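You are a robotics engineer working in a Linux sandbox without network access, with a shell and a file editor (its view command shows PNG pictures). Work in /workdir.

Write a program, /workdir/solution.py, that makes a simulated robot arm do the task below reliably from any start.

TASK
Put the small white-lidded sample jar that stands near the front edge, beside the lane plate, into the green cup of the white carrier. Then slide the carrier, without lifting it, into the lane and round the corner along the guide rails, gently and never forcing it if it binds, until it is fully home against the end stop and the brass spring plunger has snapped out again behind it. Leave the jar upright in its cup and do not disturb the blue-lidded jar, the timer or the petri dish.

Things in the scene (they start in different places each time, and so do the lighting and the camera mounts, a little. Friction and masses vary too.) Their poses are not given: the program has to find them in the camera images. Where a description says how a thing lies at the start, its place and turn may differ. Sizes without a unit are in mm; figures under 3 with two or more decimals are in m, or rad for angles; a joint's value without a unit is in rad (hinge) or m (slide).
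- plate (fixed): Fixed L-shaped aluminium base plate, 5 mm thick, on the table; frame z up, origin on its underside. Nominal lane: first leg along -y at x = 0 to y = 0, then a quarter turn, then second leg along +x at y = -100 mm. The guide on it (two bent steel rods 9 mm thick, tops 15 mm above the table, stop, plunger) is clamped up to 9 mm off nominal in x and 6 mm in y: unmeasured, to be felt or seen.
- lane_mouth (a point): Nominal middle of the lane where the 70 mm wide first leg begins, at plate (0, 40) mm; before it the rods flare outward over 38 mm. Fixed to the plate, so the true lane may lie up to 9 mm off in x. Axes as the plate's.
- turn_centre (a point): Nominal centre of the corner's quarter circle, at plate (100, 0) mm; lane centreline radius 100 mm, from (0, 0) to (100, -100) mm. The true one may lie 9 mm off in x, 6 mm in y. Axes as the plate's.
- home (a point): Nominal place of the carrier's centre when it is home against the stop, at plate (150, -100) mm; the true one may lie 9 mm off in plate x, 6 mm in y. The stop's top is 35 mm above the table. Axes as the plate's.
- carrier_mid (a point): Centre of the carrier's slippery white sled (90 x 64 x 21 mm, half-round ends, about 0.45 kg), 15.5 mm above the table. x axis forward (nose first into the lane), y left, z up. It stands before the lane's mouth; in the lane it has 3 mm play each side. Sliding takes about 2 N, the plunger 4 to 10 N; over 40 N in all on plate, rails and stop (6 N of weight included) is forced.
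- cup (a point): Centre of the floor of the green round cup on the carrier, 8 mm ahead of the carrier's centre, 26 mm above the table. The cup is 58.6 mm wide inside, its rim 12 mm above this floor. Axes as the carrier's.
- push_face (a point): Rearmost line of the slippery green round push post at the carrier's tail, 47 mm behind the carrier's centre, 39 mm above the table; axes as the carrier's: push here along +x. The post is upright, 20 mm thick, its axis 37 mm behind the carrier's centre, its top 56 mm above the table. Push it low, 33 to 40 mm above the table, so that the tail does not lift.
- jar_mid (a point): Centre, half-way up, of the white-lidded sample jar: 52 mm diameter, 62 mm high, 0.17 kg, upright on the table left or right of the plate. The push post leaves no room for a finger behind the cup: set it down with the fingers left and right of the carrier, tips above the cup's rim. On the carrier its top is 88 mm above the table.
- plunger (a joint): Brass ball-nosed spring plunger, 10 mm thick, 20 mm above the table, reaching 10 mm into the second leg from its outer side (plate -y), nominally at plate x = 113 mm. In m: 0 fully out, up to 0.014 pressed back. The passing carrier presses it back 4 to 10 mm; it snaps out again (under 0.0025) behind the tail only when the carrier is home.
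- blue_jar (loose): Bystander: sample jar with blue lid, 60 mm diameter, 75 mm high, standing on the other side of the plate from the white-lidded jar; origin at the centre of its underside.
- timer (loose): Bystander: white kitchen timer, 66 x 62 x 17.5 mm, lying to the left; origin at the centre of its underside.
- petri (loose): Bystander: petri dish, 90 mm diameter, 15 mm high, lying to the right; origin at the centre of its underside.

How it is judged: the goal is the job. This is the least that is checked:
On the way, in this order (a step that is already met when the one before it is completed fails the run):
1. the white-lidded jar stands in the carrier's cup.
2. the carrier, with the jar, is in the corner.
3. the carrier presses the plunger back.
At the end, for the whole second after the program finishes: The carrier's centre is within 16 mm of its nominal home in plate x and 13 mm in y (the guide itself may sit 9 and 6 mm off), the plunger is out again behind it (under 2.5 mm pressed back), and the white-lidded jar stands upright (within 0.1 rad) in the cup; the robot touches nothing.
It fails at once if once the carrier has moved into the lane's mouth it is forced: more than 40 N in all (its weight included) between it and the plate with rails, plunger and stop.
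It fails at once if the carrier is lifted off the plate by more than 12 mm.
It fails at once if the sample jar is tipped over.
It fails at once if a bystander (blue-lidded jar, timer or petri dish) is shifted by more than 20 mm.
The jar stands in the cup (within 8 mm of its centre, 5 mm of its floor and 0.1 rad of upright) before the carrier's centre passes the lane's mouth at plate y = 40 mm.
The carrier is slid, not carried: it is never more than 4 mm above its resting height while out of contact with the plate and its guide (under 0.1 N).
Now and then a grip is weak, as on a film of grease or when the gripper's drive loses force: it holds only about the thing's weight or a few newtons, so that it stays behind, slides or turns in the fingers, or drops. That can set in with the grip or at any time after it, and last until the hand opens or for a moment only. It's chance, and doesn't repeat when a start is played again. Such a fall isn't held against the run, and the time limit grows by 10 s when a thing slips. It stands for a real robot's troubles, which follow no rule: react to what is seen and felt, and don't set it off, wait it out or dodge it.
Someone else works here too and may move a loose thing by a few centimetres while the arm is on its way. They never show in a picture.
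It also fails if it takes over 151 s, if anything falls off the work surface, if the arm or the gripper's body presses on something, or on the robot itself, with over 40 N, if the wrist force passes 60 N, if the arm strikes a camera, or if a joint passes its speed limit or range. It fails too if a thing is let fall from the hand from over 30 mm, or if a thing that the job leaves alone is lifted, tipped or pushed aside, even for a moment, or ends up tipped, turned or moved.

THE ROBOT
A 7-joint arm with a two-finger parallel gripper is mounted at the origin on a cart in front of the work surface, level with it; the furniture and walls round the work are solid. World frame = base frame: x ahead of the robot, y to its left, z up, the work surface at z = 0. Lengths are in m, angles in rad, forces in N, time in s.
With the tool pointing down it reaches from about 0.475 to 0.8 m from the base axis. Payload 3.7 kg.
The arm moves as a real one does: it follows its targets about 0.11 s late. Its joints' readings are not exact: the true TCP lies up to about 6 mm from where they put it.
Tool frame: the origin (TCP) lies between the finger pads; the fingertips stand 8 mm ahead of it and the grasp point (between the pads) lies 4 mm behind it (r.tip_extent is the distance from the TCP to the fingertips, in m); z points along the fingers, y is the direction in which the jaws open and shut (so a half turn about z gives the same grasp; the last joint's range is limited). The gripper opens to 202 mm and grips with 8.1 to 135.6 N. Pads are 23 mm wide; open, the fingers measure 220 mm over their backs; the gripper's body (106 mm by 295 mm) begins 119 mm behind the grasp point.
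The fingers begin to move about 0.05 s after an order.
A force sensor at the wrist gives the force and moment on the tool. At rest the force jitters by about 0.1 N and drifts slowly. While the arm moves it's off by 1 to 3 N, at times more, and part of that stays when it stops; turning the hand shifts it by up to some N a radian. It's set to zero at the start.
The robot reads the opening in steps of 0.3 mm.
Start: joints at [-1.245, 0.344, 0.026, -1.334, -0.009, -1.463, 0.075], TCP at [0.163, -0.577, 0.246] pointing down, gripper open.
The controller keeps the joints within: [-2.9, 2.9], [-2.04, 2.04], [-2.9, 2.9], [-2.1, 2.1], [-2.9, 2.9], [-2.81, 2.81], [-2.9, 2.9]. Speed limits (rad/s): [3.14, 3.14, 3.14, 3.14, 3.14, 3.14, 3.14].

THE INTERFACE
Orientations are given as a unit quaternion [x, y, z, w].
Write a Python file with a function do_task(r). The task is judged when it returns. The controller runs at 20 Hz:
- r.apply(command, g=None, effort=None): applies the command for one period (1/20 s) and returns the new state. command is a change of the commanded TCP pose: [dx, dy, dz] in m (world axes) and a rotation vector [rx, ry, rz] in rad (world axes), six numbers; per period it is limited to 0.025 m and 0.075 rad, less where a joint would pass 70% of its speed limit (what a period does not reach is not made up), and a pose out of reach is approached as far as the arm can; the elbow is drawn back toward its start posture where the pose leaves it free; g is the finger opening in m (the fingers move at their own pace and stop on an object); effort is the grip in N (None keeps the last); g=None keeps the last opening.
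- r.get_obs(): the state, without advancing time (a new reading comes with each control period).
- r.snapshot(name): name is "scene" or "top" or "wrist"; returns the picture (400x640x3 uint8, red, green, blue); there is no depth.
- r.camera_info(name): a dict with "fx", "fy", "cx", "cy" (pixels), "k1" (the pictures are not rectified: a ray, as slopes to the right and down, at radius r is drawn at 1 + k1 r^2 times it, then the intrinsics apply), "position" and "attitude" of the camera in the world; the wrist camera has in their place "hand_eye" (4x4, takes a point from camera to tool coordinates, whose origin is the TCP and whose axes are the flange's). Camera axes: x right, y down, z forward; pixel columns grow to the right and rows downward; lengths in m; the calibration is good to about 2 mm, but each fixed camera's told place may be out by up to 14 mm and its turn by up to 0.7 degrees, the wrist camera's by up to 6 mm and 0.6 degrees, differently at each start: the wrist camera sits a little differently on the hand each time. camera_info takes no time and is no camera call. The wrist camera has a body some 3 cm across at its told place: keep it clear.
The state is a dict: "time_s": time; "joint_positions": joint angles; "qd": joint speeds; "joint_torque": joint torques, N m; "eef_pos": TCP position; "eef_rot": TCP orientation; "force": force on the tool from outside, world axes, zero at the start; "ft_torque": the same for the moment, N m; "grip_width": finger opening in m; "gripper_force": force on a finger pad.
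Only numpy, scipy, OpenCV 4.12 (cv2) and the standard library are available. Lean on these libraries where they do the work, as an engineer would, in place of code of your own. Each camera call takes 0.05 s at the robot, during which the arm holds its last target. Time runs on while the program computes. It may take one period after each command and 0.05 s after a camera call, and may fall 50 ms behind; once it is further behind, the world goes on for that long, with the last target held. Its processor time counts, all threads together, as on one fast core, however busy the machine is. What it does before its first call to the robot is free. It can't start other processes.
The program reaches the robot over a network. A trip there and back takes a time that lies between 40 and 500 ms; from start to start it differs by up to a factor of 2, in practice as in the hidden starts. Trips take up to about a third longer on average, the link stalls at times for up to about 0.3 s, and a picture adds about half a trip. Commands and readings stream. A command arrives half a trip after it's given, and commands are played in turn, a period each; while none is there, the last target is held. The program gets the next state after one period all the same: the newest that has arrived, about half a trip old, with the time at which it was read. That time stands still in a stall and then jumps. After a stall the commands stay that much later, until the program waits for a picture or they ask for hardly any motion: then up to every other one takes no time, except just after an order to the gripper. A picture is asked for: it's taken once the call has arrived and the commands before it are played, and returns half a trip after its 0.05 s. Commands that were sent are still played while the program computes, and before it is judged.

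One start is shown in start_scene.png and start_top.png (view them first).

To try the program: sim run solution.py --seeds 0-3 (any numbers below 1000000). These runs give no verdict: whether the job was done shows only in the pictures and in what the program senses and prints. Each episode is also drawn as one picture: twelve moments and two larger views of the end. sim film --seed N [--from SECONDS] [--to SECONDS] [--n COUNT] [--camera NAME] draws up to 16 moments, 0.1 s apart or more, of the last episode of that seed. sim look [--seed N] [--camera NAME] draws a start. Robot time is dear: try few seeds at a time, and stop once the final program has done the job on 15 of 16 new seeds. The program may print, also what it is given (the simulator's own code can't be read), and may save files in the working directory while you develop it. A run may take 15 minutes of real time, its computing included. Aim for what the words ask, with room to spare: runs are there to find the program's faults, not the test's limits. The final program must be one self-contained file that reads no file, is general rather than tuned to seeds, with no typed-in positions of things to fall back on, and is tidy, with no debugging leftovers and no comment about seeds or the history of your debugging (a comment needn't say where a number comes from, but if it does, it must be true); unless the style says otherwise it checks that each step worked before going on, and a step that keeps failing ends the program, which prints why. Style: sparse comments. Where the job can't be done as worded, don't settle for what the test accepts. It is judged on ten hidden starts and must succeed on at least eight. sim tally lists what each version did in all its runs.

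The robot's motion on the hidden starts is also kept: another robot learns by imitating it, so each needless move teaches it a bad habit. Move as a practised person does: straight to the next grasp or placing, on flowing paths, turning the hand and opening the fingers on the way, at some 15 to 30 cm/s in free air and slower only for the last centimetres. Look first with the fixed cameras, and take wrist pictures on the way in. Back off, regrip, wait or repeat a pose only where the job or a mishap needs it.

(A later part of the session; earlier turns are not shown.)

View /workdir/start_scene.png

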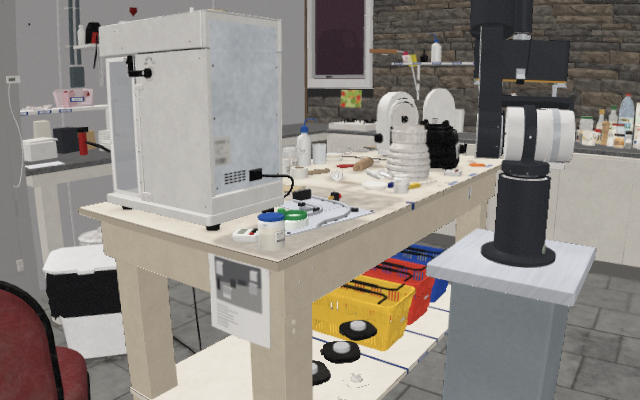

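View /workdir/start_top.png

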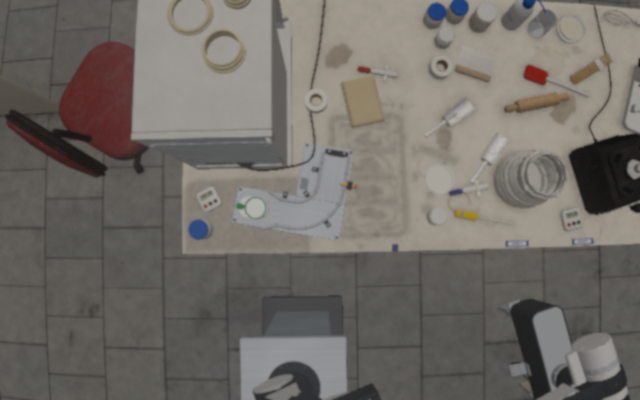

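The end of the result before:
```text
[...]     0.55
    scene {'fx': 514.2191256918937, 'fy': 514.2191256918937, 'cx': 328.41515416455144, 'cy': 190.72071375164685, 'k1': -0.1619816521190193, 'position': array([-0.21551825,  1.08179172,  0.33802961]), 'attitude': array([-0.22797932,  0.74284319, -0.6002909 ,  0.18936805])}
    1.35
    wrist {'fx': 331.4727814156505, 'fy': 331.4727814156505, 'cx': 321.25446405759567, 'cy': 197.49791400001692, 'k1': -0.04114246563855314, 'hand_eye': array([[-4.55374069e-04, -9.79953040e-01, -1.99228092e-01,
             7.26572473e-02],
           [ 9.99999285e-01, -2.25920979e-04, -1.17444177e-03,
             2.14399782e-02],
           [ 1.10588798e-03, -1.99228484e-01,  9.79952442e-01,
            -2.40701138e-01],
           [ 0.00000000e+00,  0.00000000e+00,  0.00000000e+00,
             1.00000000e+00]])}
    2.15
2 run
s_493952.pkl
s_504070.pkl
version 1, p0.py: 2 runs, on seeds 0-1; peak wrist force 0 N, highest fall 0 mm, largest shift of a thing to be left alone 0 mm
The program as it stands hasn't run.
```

```bash
cd /workdir; cat > u.py <<'E'
import numpy as np, cv2, pickle
from scipy.spatial.transform import Rotation as Ro
class Cam:
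    def __init__(s,i,o=None):
        s.i=i
        if 'hand_eye' in i:
            R=Ro.from_quat(o['eef_rot']).as_matrix(); H=np.array(i['hand_eye'])
            s.R=R@H[:3,:3]; s.p=o['eef_pos']+R@H[:3,3]
        else: s.R=Ro.from_quat(i['attitude']).as_matrix(); s.p=np.array(i['position'])
    def proj(s,P):
        q=(np.asarray(P)-s.p)@s.R; u=q[...,:2]/q[...,2:]; i=s.i
        u=u*(1+i['k1']*(u**2).sum(-1,keepdims=True))
        return u*[i['fx'],i['fy']]+[i['cx'],i['cy']]
    def ray(s,px):
        i=s.i; d=(np.asarray(px,float)-[i['cx'],i['cy']])/[i['fx'],i['fy']]; u=d
        for _ in range(20): u=d/(1+i['k1']*(u**2).sum(-1,keepdims=True))
        return np.concatenate([u,np.ones(u.shape[:-1]+(1,))],-1)@s.R.T
    def back(s,px,z):
        d=s.ray(px); return s.p+d*((z-s.p[2])/d[...,2:])
def ortho(im,c,z,x0,x1,y0,y1,res,grid=0):
    X,Y=np.meshgrid(np.arange(x1,x0,-res),np.arange(y1,y0,-res),indexing='ij')
    m=c.proj(np.stack([X,Y,X*0+z],-1)).astype(np.float32)
    o=cv2.remap(im,m[...,0],m[...,1],cv2.INTER_CUBIC)[...,::-1].copy()
    if grid:
        for x in np.arange(np.ceil(x0/grid)*grid,x1,grid):
            v=int(round((x1-x)/res)); cv2.putText(o,'%.2f'%x,(0,v),0,.4,(0,0,255))
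            for y in np.arange(np.ceil(y0/grid)*grid,y1,grid):
                u=int(round((y1-y)/res)); cv2.drawMarker(o,(u,v),(0,0,255),0,5); cv2.putText(o,'%.2f'%y,(u,12),0,.4,(0,0,255))
    return o
def tri(cs,ps):
    A=0;b=0
    for c,p in zip(cs,ps):
        d=c.ray(p); d/=np.linalg.norm(d); M=np.eye(3)-np.outer(d,d); A=A+M;b=b+M@c.p
    return np.linalg.solve(A,b)
E
python3 -c "
from u import *
D=pickle.load(open('d/s_504070.pkl','rb'))
cv2.imwrite('m.png',ortho(D['top'][0],Cam(D['top'][1]),.005,.4,1.0,-.6,.4,.0006,.05))
cv2.imwrite('m2.png',cv2.resize(D['scene'][0][:300,60:520,::-1],None,fx=3.5,fy=3.5,interpolation=cv2.INTER_CUBIC))
"
```

View /workdir/m.png

View /workdir/m2.png

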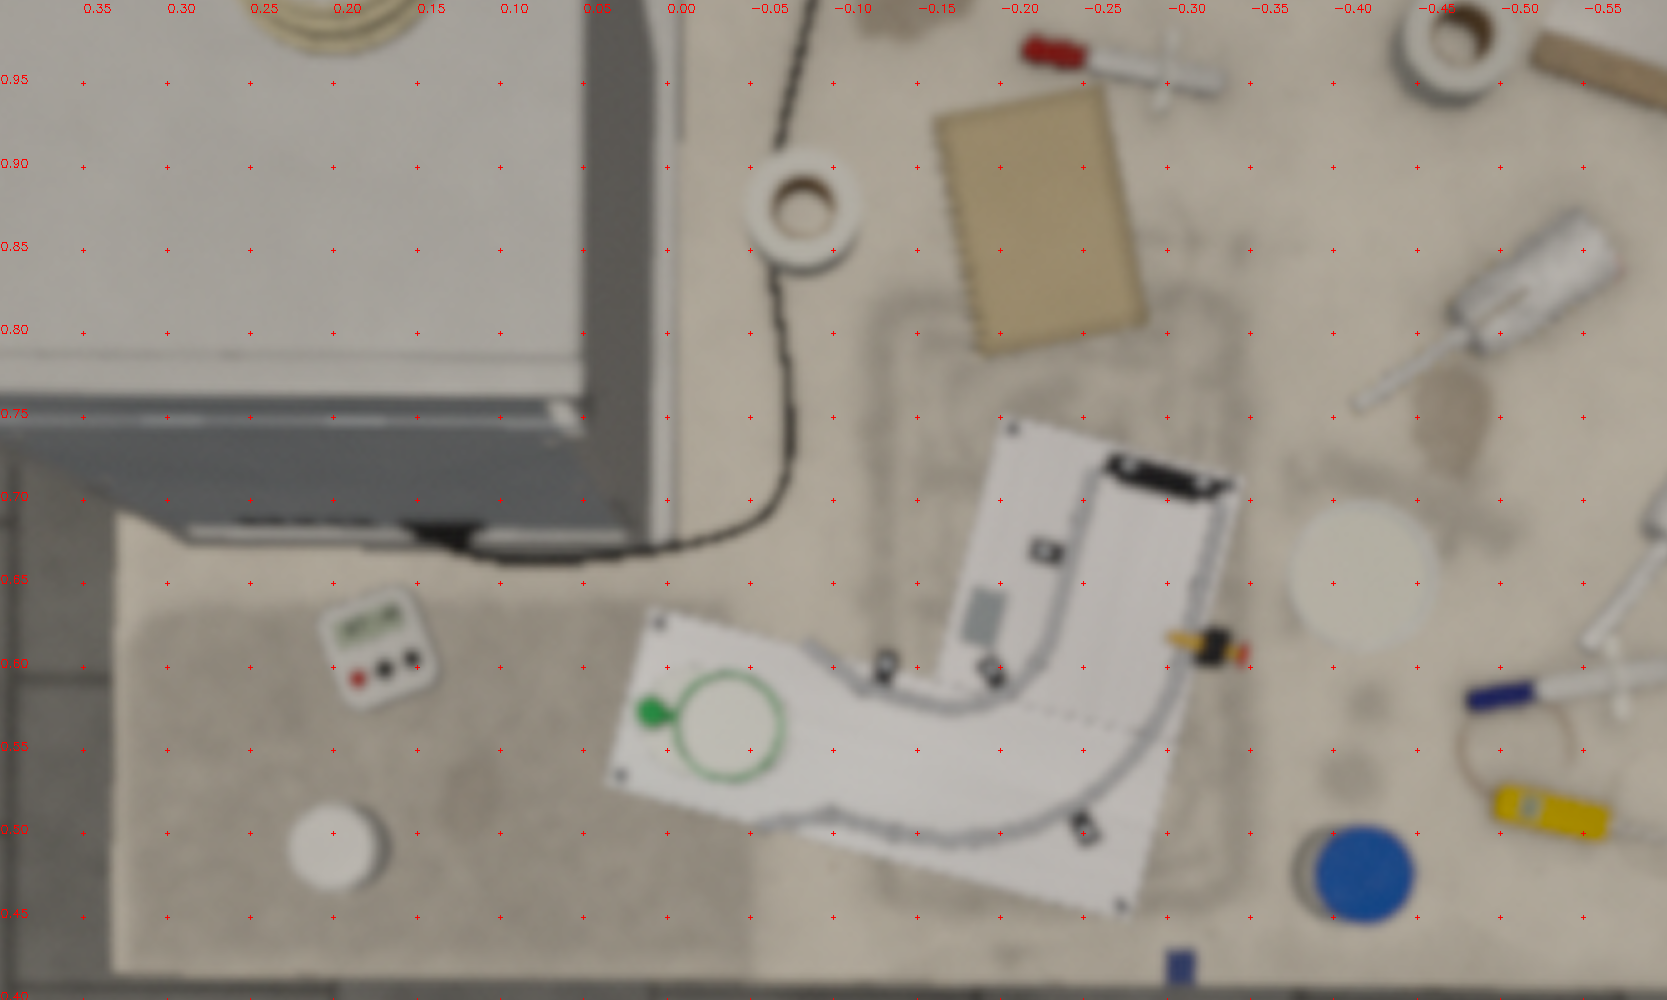

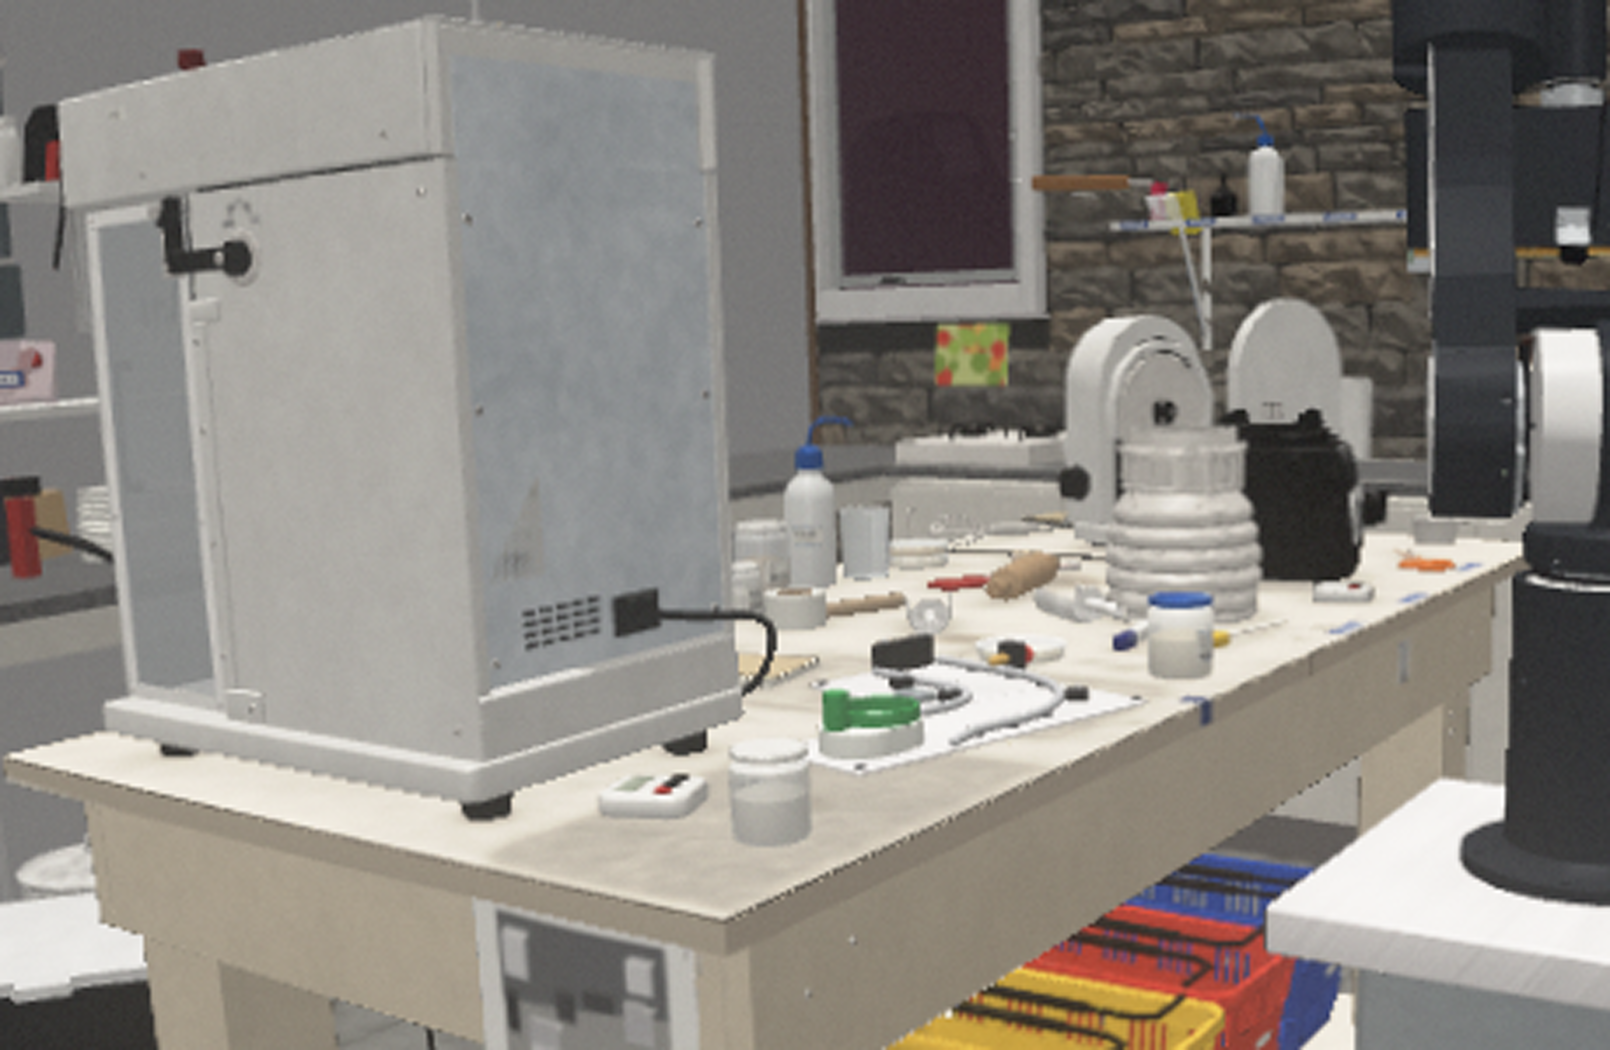

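```bash
cd /workdir; cat > p1.py <<'E'
import numpy as np, cv2, pickle, time
from scipy.spatial.transform import Rotation as Ro
def down(yaw): return Ro.from_euler('z',yaw)*Ro.from_euler('x',np.pi)
def do_task(r):
    o=r.get_obs(); S=dict(p=o['eef_pos'].copy(),R=Ro.from_quat(o['eef_rot'])); L=[]; D=[]
    def go(p,yaw,g=None,v=.25):
        dp=np.array(p)-S['p']; dr=(down(yaw)*S['R'].inv()).as_rotvec()
        n=int(max(np.linalg.norm(dp)/v,np.linalg.norm(dr)/.8,1.)*20)
        s=np.diff((1-np.cos(np.linspace(0,np.pi,n+1)))/2)
        for k in list(s)+[0]*10:
            S['p']=S['p']+dp*k; L.append((S['p'],r.apply(np.r_[dp*k,dr*k],g)))
        S['R']=down(yaw)
    def snap(*ns):
        for n in ns:
            im=r.snapshot(n); o=r.get_obs(); D.append((n,im,r.camera_info(n),o))
        print(o['time_s'],S['p'].round(4),o['eef_pos'].round(4),o['joint_positions'].round(2),o['force'].round(1),o['grip_width'])
    snap('top','scene')
    go([.42,-.36,.22],-.5); snap('wrist')
    go([.5,-.2,.15],0,.1); snap('wrist','scene','top')
    go([.5,-.2,.15],-1.57,0); snap('wrist','scene','top')
    go([.5,-.2,.15],-.7,0.02); snap('wrist','scene')
    go([.5,-.2,.15],.6,0.02); snap('wrist','scene')
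    go([.5,-.1,.10],0,.1); snap('wrist')
    go([.5,.05,.10],0,.1); snap('wrist','scene')
    go([.46,.2,.12],0,.1); snap('wrist','scene')
    pickle.dump((D,L),open('d/p1.pkl','wb'))
E
sim run p1.py --seeds 4; python3 -c "
from u import *
D,L=pickle.load(open('d/p1.pkl','rb'))
w=[d[1][...,::-1] for d in D if d[0]=='wrist']; s=[d[1][...,::-1] for d in D if d[0]!='wrist'][1:]
w.append(w[0]*0)
cv2.imwrite('m.png',np.vstack([np.hstack(w[i:i+3]) for i in (0,3,6)]))
cv2.imwrite('m2.png',np.vstack([np.hstack(s[i:i+3]) for i in (0,3,6)]))"
```

View /workdir/m.png

View /workdir/m2.png

```text
seed 4: ran (29.33 s)
  peaks (forces smoothed over 0.04 s; joint_speed as a share of its limit): {'wrist_N': 2.69, 'joint_speed': 0.39}
  printed:
    1.325 [ 0.1633 -0.5768  0.2456] [ 0.1633 -0.5768  0.2456] [-1.25  0.34  0.03 -1.34 -0.01 -1.46  0.08] [-0.1  0.   0.1] 0.202335
    3.9167 [ 0.42 -0.36  0.22] [ 0.42   -0.3606  0.2209] [-0.78  0.23  0.18 -1.54 -0.04 -1.37 -0.1 ] [ 0.8 -0.1  0.1] 0.202335
    7.775 [ 0.5  -0.2   0.15] [ 0.5001 -0.2005  0.1509] [-0.46  0.24  0.19 -1.7  -0.05 -1.2  -0.26] [ 0.9 -0.4 -0.1] 0.09987599999999999
    12.575 [ 0.5  -0.2   0.15] [ 0.5001 -0.2005  0.1509] [-0.24  0.29 -0.08 -1.65  0.02 -1.21  1.24] [0.1 0.5 0.3] 0.000574
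    15.6917 [ 0.5  -0.2   0.15] [ 0.5001 -0.2005  0.1509] [-0.32  0.27  0.02 -1.67 -0.01 -1.21  0.4 ] [ 0.3 -0.1  0.2] 0.02009
    19.3667 [ 0.5  -0.2   0.15] [ 0.5001 -0.2005  0.1509] [-0.38  0.26  0.1  -1.68 -0.02 -1.21 -0.88] [ 1.7 -0.1  0.1] 0.02009
    21.6583 [ 0.5 -0.1  0.1] [ 0.5    -0.1006  0.1009] [-0.12  0.26 -0.   -1.8   0.   -1.07 -0.12] [ 0.8 -0.   0.2] 0.09987599999999999
    24.725 [0.5  0.05 0.1 ] [0.5    0.0495 0.1009] [ 0.16  0.24  0.02 -1.83 -0.01 -1.07  0.19] [ 0.8 -0.5  0.1] 0.09987599999999999
    27.7917 [0.46 0.2  0.12] [0.46   0.1995 0.1209] [ 0.45  0.22  0.05 -1.81 -0.01 -1.12  0.5 ] [ 1.  -0.3 -0.1] 0.09987599999999999
seed 4 drawn, picture: /workdir/pics/film_3_4.png
1 run
```

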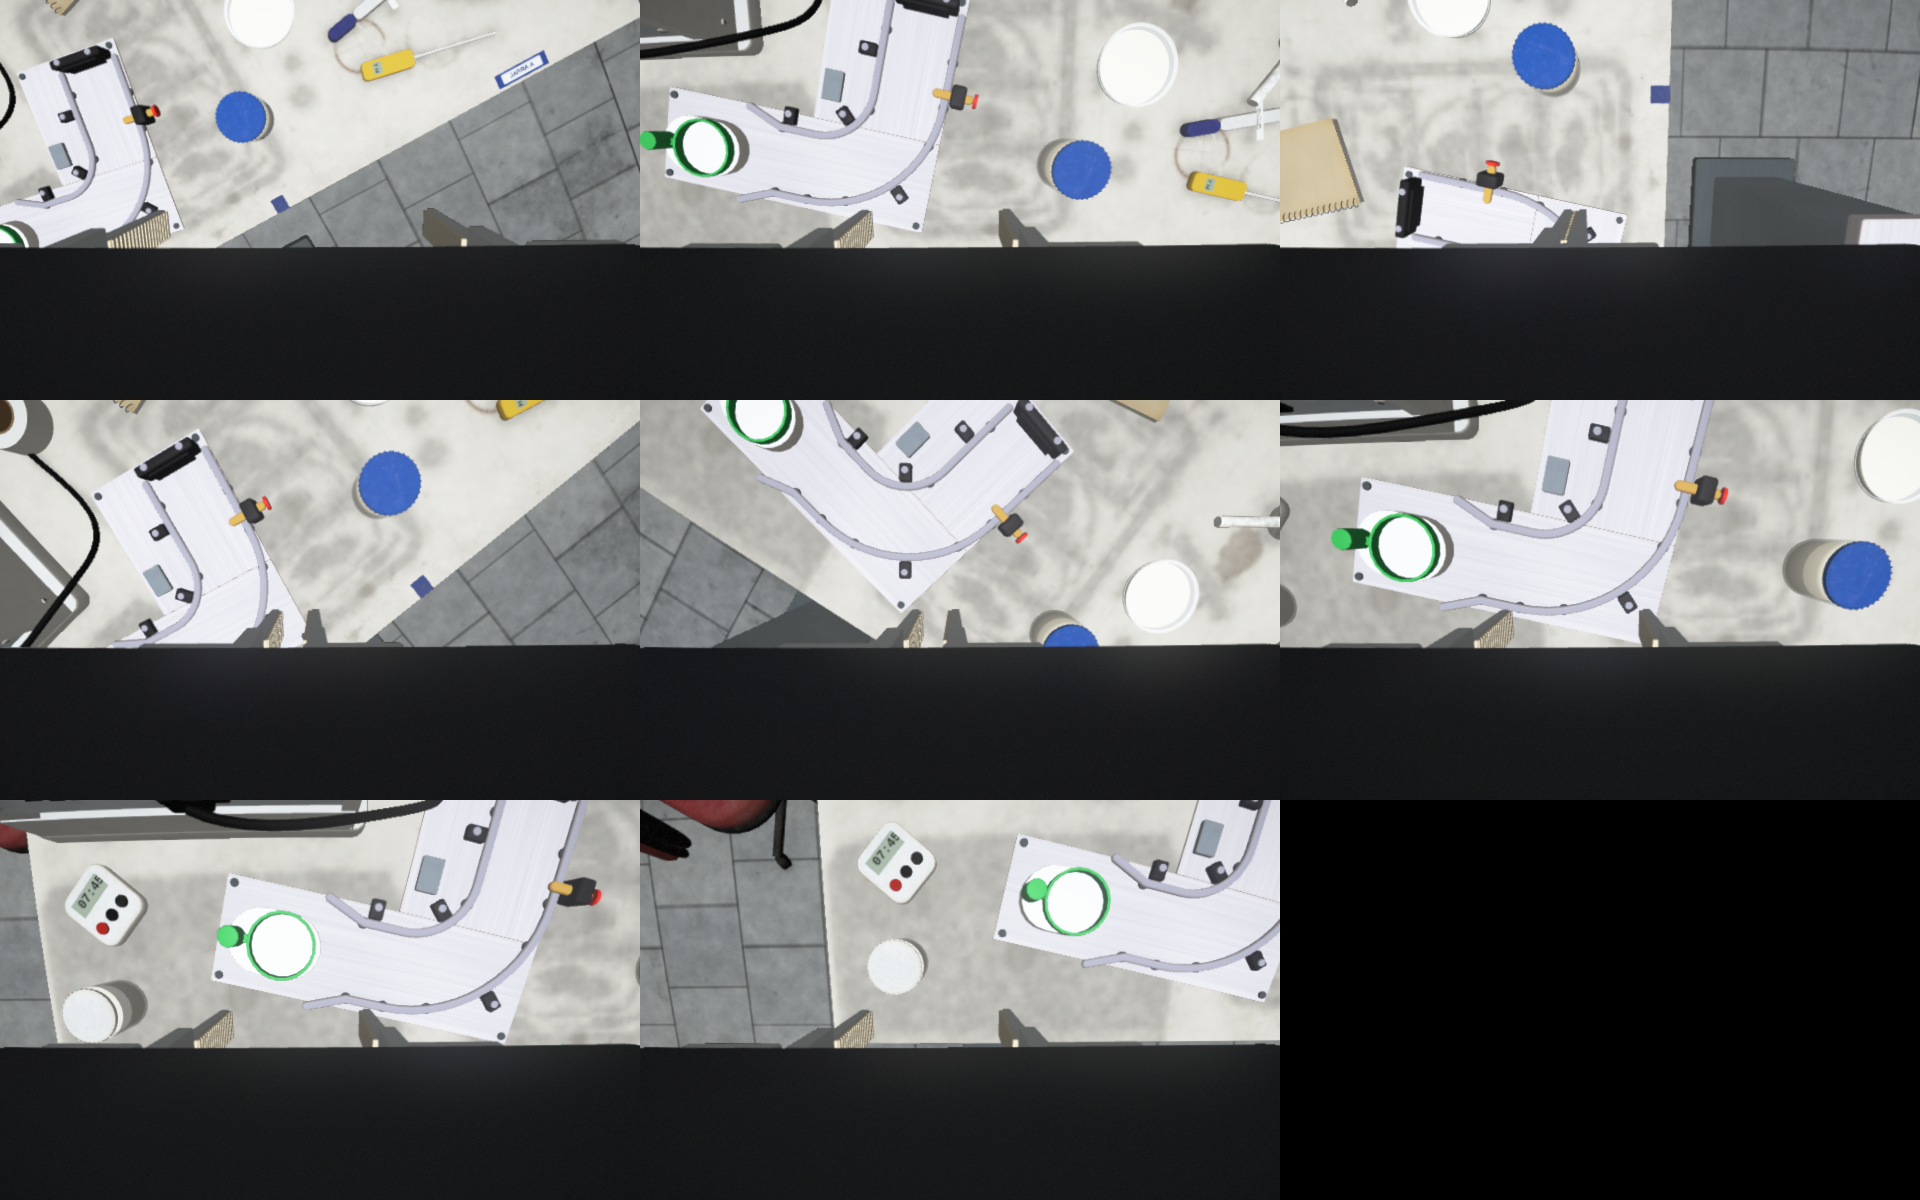

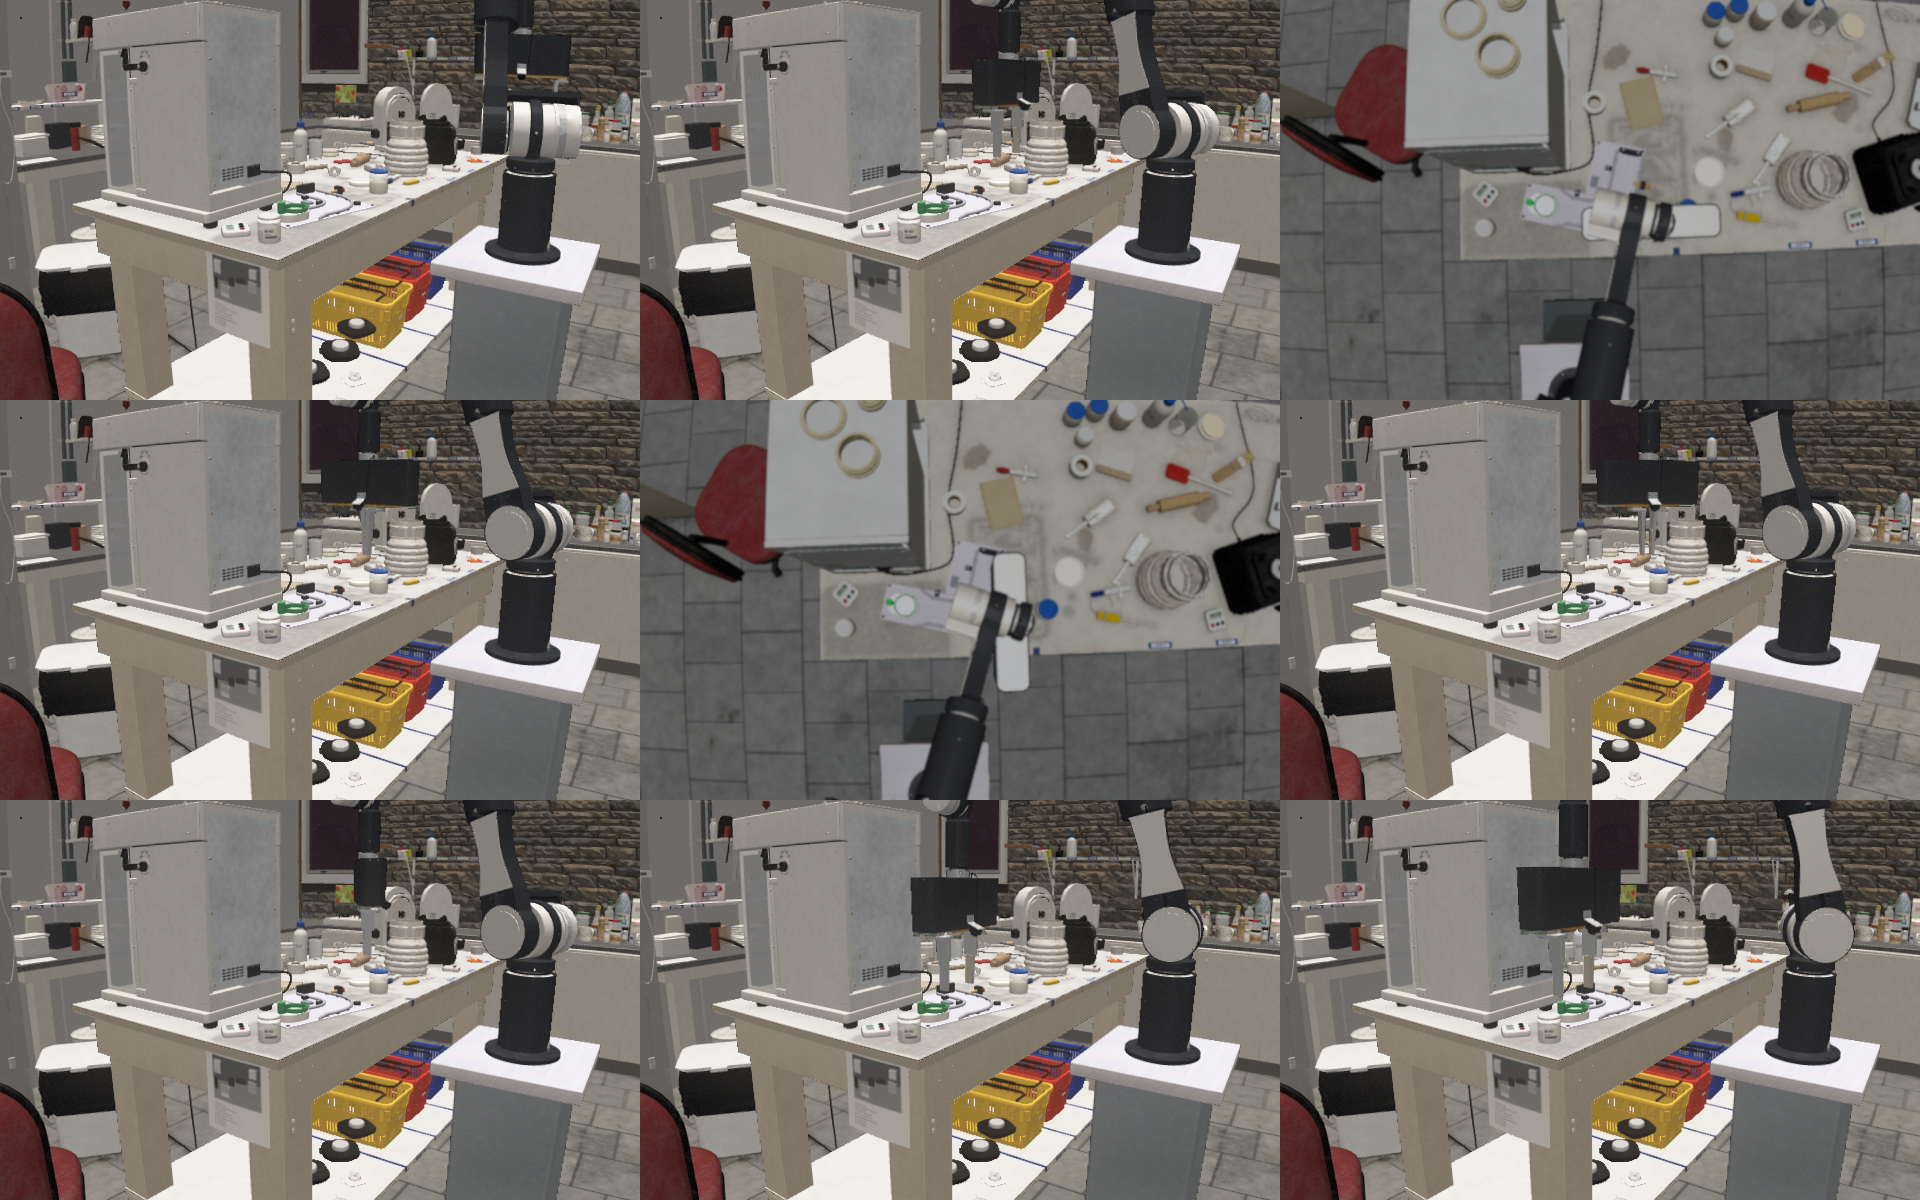

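```bash
cd /workdir; python3 -c "
from u import *
D,L=pickle.load(open('d/p1.pkl','rb'))
W=[d for d in D if d[0]=='wrist'];S=[d for d in D if d[0]=='scene']
o=[ortho(W[i][1],Cam(W[i][2],W[i][3]),.005,.42,.78,-.26,.28,.0006,.05) for i in (1,3,4,6)]
cv2.imwrite('m.png',np.vstack([np.hstack(o[:2]),np.hstack(o[2:])]))
z=lambda im,x,y,w,h,f:cv2.resize(im[y:y+h,x:x+w,::-1],None,fx=f,fy=f,interpolation=cv2.INTER_CUBIC)
a=np.hstack([z(S[2][1],310,50,120,130,5),z(S[3][1],310,50,120,130,5),z(S[6][1],230,100,120,130,5)])
b=np.hstack([z(W[2][1],240,195,100,60,9),z(W[3][1],240,195,100,60,9)])
cv2.imwrite('m2.png',np.vstack([a,b]))
for p,o in L[:45:2]: print(o['time_s'],p.round(4),o['eef_pos'].round(4),o['force'].round(1))
"
```

View /workdir/m.png

View /workdir/m2.png

```text
1.375 [ 0.1643 -0.576   0.2455] [ 0.1633 -0.5768  0.2456] [ 0.  -0.1 -0.1]
1.475 [ 0.1717 -0.5698  0.2448] [ 0.1633 -0.5768  0.2456] [-0.2 -0.  -0. ]
1.575 [ 0.1861 -0.5576  0.2434] [ 0.1633 -0.5768  0.2456] [ 0.  -0.   0.1]
1.675 [ 0.2066 -0.5403  0.2413] [ 0.1633 -0.5768  0.2456] [0.  0.1 0. ]
1.775 [ 0.232  -0.5188  0.2388] [ 0.1633 -0.5768  0.2456] [ 0.   0.1 -0. ]
1.875 [ 0.261  -0.4943  0.2359] [ 0.1633 -0.5768  0.2456] [ 0.1 -0.1 -0.2]
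1.975 [ 0.2917 -0.4684  0.2328] [ 0.1647 -0.5755  0.2455] [-1.5 -1.4  0.6]
2.075 [ 0.3224 -0.4425  0.2297] [ 0.1724 -0.5692  0.245 ] [-1.1 -1.2  1.5]
2.175 [ 0.3513 -0.418   0.2269] [ 0.1878 -0.5564  0.2436] [-2.3 -1.7  2. ]
2.275 [ 0.3768 -0.3965  0.2243] [ 0.2093 -0.5383  0.2415] [-2.1 -1.1 -0.6]
2.375 [ 0.3973 -0.3792  0.2223] [ 0.2352 -0.5164  0.2389] [ 1.2 -1.8 -1.6]
2.475 [ 0.4117 -0.367   0.2208] [ 0.2643 -0.4916  0.2359] [ 0.3 -2.6  1. ]
2.575 [ 0.4191 -0.3608  0.2201] [ 0.295  -0.4655  0.2328] [ 0.6 -0.9 -0.7]
2.675 [ 0.42 -0.36  0.22] [ 0.3255 -0.4395  0.2297] [1.7 0.1 2.1]
2.775 [ 0.42 -0.36  0.22] [ 0.3541 -0.4151  0.2269] [-0.3 -0.   1.4]
2.875 [ 0.42 -0.36  0.22] [ 0.379  -0.3937  0.2245] [ 1.1  1.2 -2.2]
2.975 [ 0.42 -0.36  0.22] [ 0.3991 -0.3767  0.2234] [ 2.4  3.9 -0.6]
3.075 [ 0.42 -0.36  0.22] [ 0.4124 -0.3649  0.2218] [ 2.4  1.8 -0.9]
3.9667 [ 0.4205 -0.359   0.2196] [ 0.42   -0.3606  0.2209] [ 1.  -0.1 -0. ]
4.0667 [ 0.4244 -0.3513  0.2162] [ 0.42   -0.3606  0.2209] [ 0.8 -0.3 -0.2]
4.1667 [ 0.4317 -0.3366  0.2097] [ 0.4201 -0.3606  0.2209] [ 0.9 -0.4  0.2]
4.2667 [ 0.4418 -0.3163  0.2009] [ 0.4201 -0.3606  0.2209] [ 1.  -0.1 -0. ]
4.3667 [ 0.4537 -0.2925  0.1905] [ 0.4201 -0.3606  0.2209] [ 1.  -0.3  0. ]
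```

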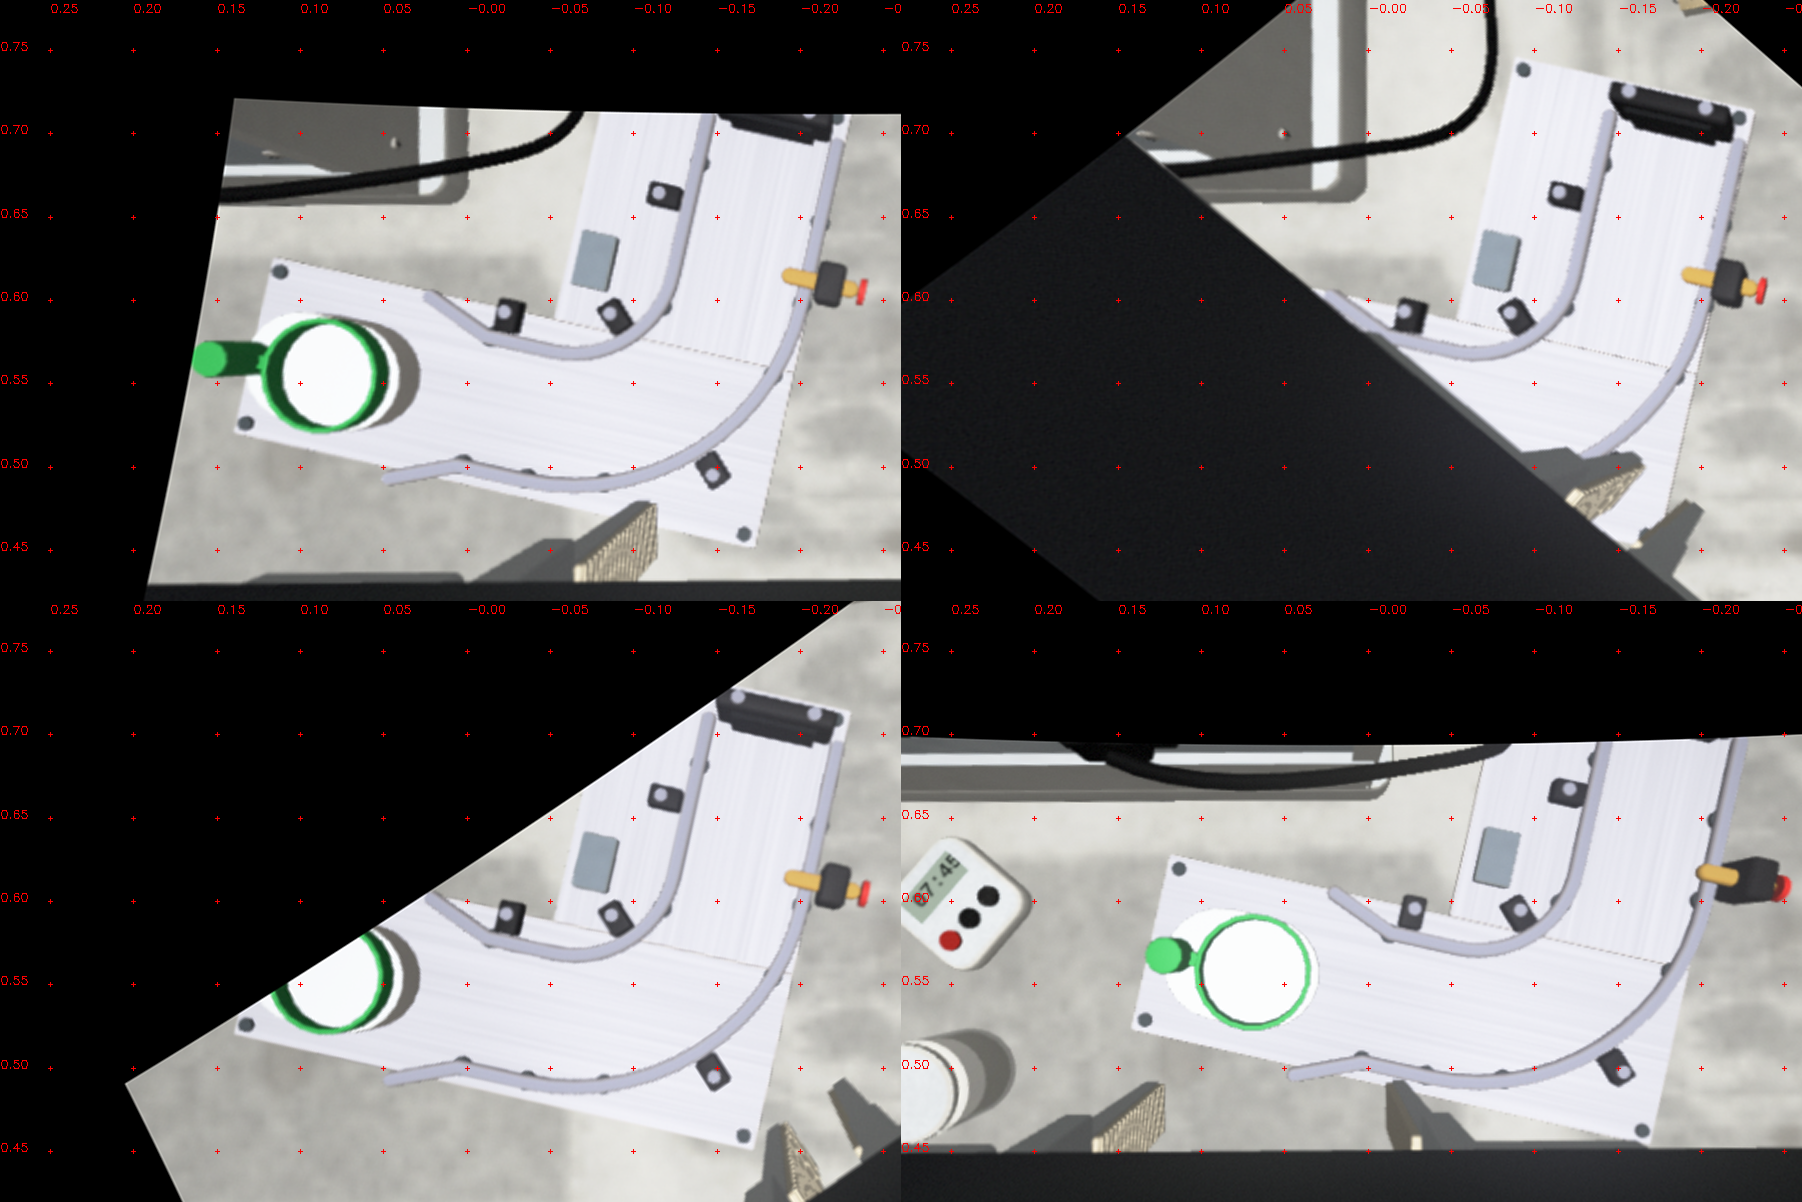

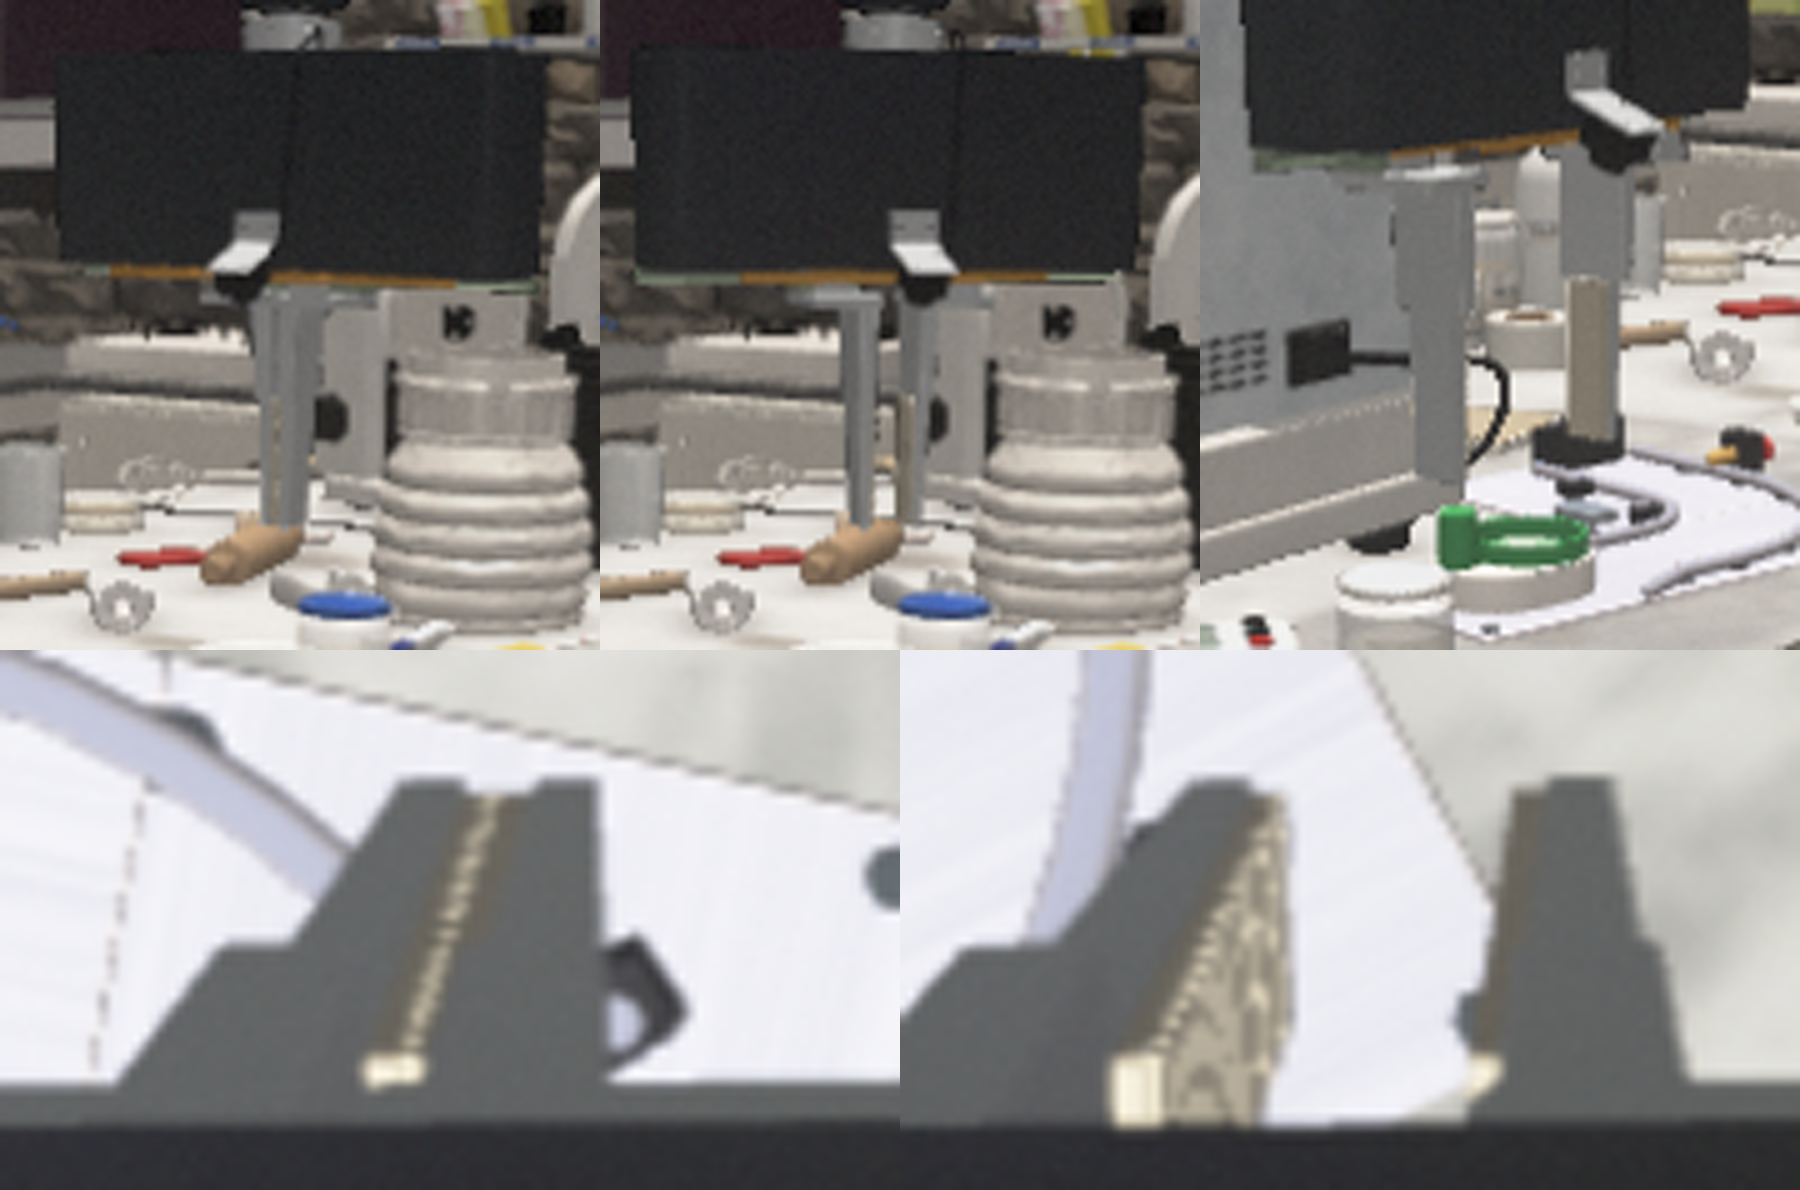

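```bash
cd /workdir; mkdir -p tops; for s in $(seq 0 39); do f=$(sim look --seed $s --camera top | awk '{print $2}'); mv $f tops/$s.png; done
cat > t1.py <<'E'
from u import *
import time
D=pickle.load(open('d/s_504070.pkl','rb')); c=Cam(D['top'][1])
out=[]
for s in range(40):
    im=cv2.imread(f'tops/{s}.png')
    o=cv2.resize(im[125:275,160:500],None,fx=1.15,fy=1.15,interpolation=cv2.INTER_CUBIC); cv2.putText(o,str(s),(3,15),0,.5,(0,0,255)); out.append(o)
cv2.imwrite('m.png',np.vstack([np.hstack(out[i:i+5]) for i in range(0,40,5)]))
E
python3 t1.py
```

View /workdir/m.png

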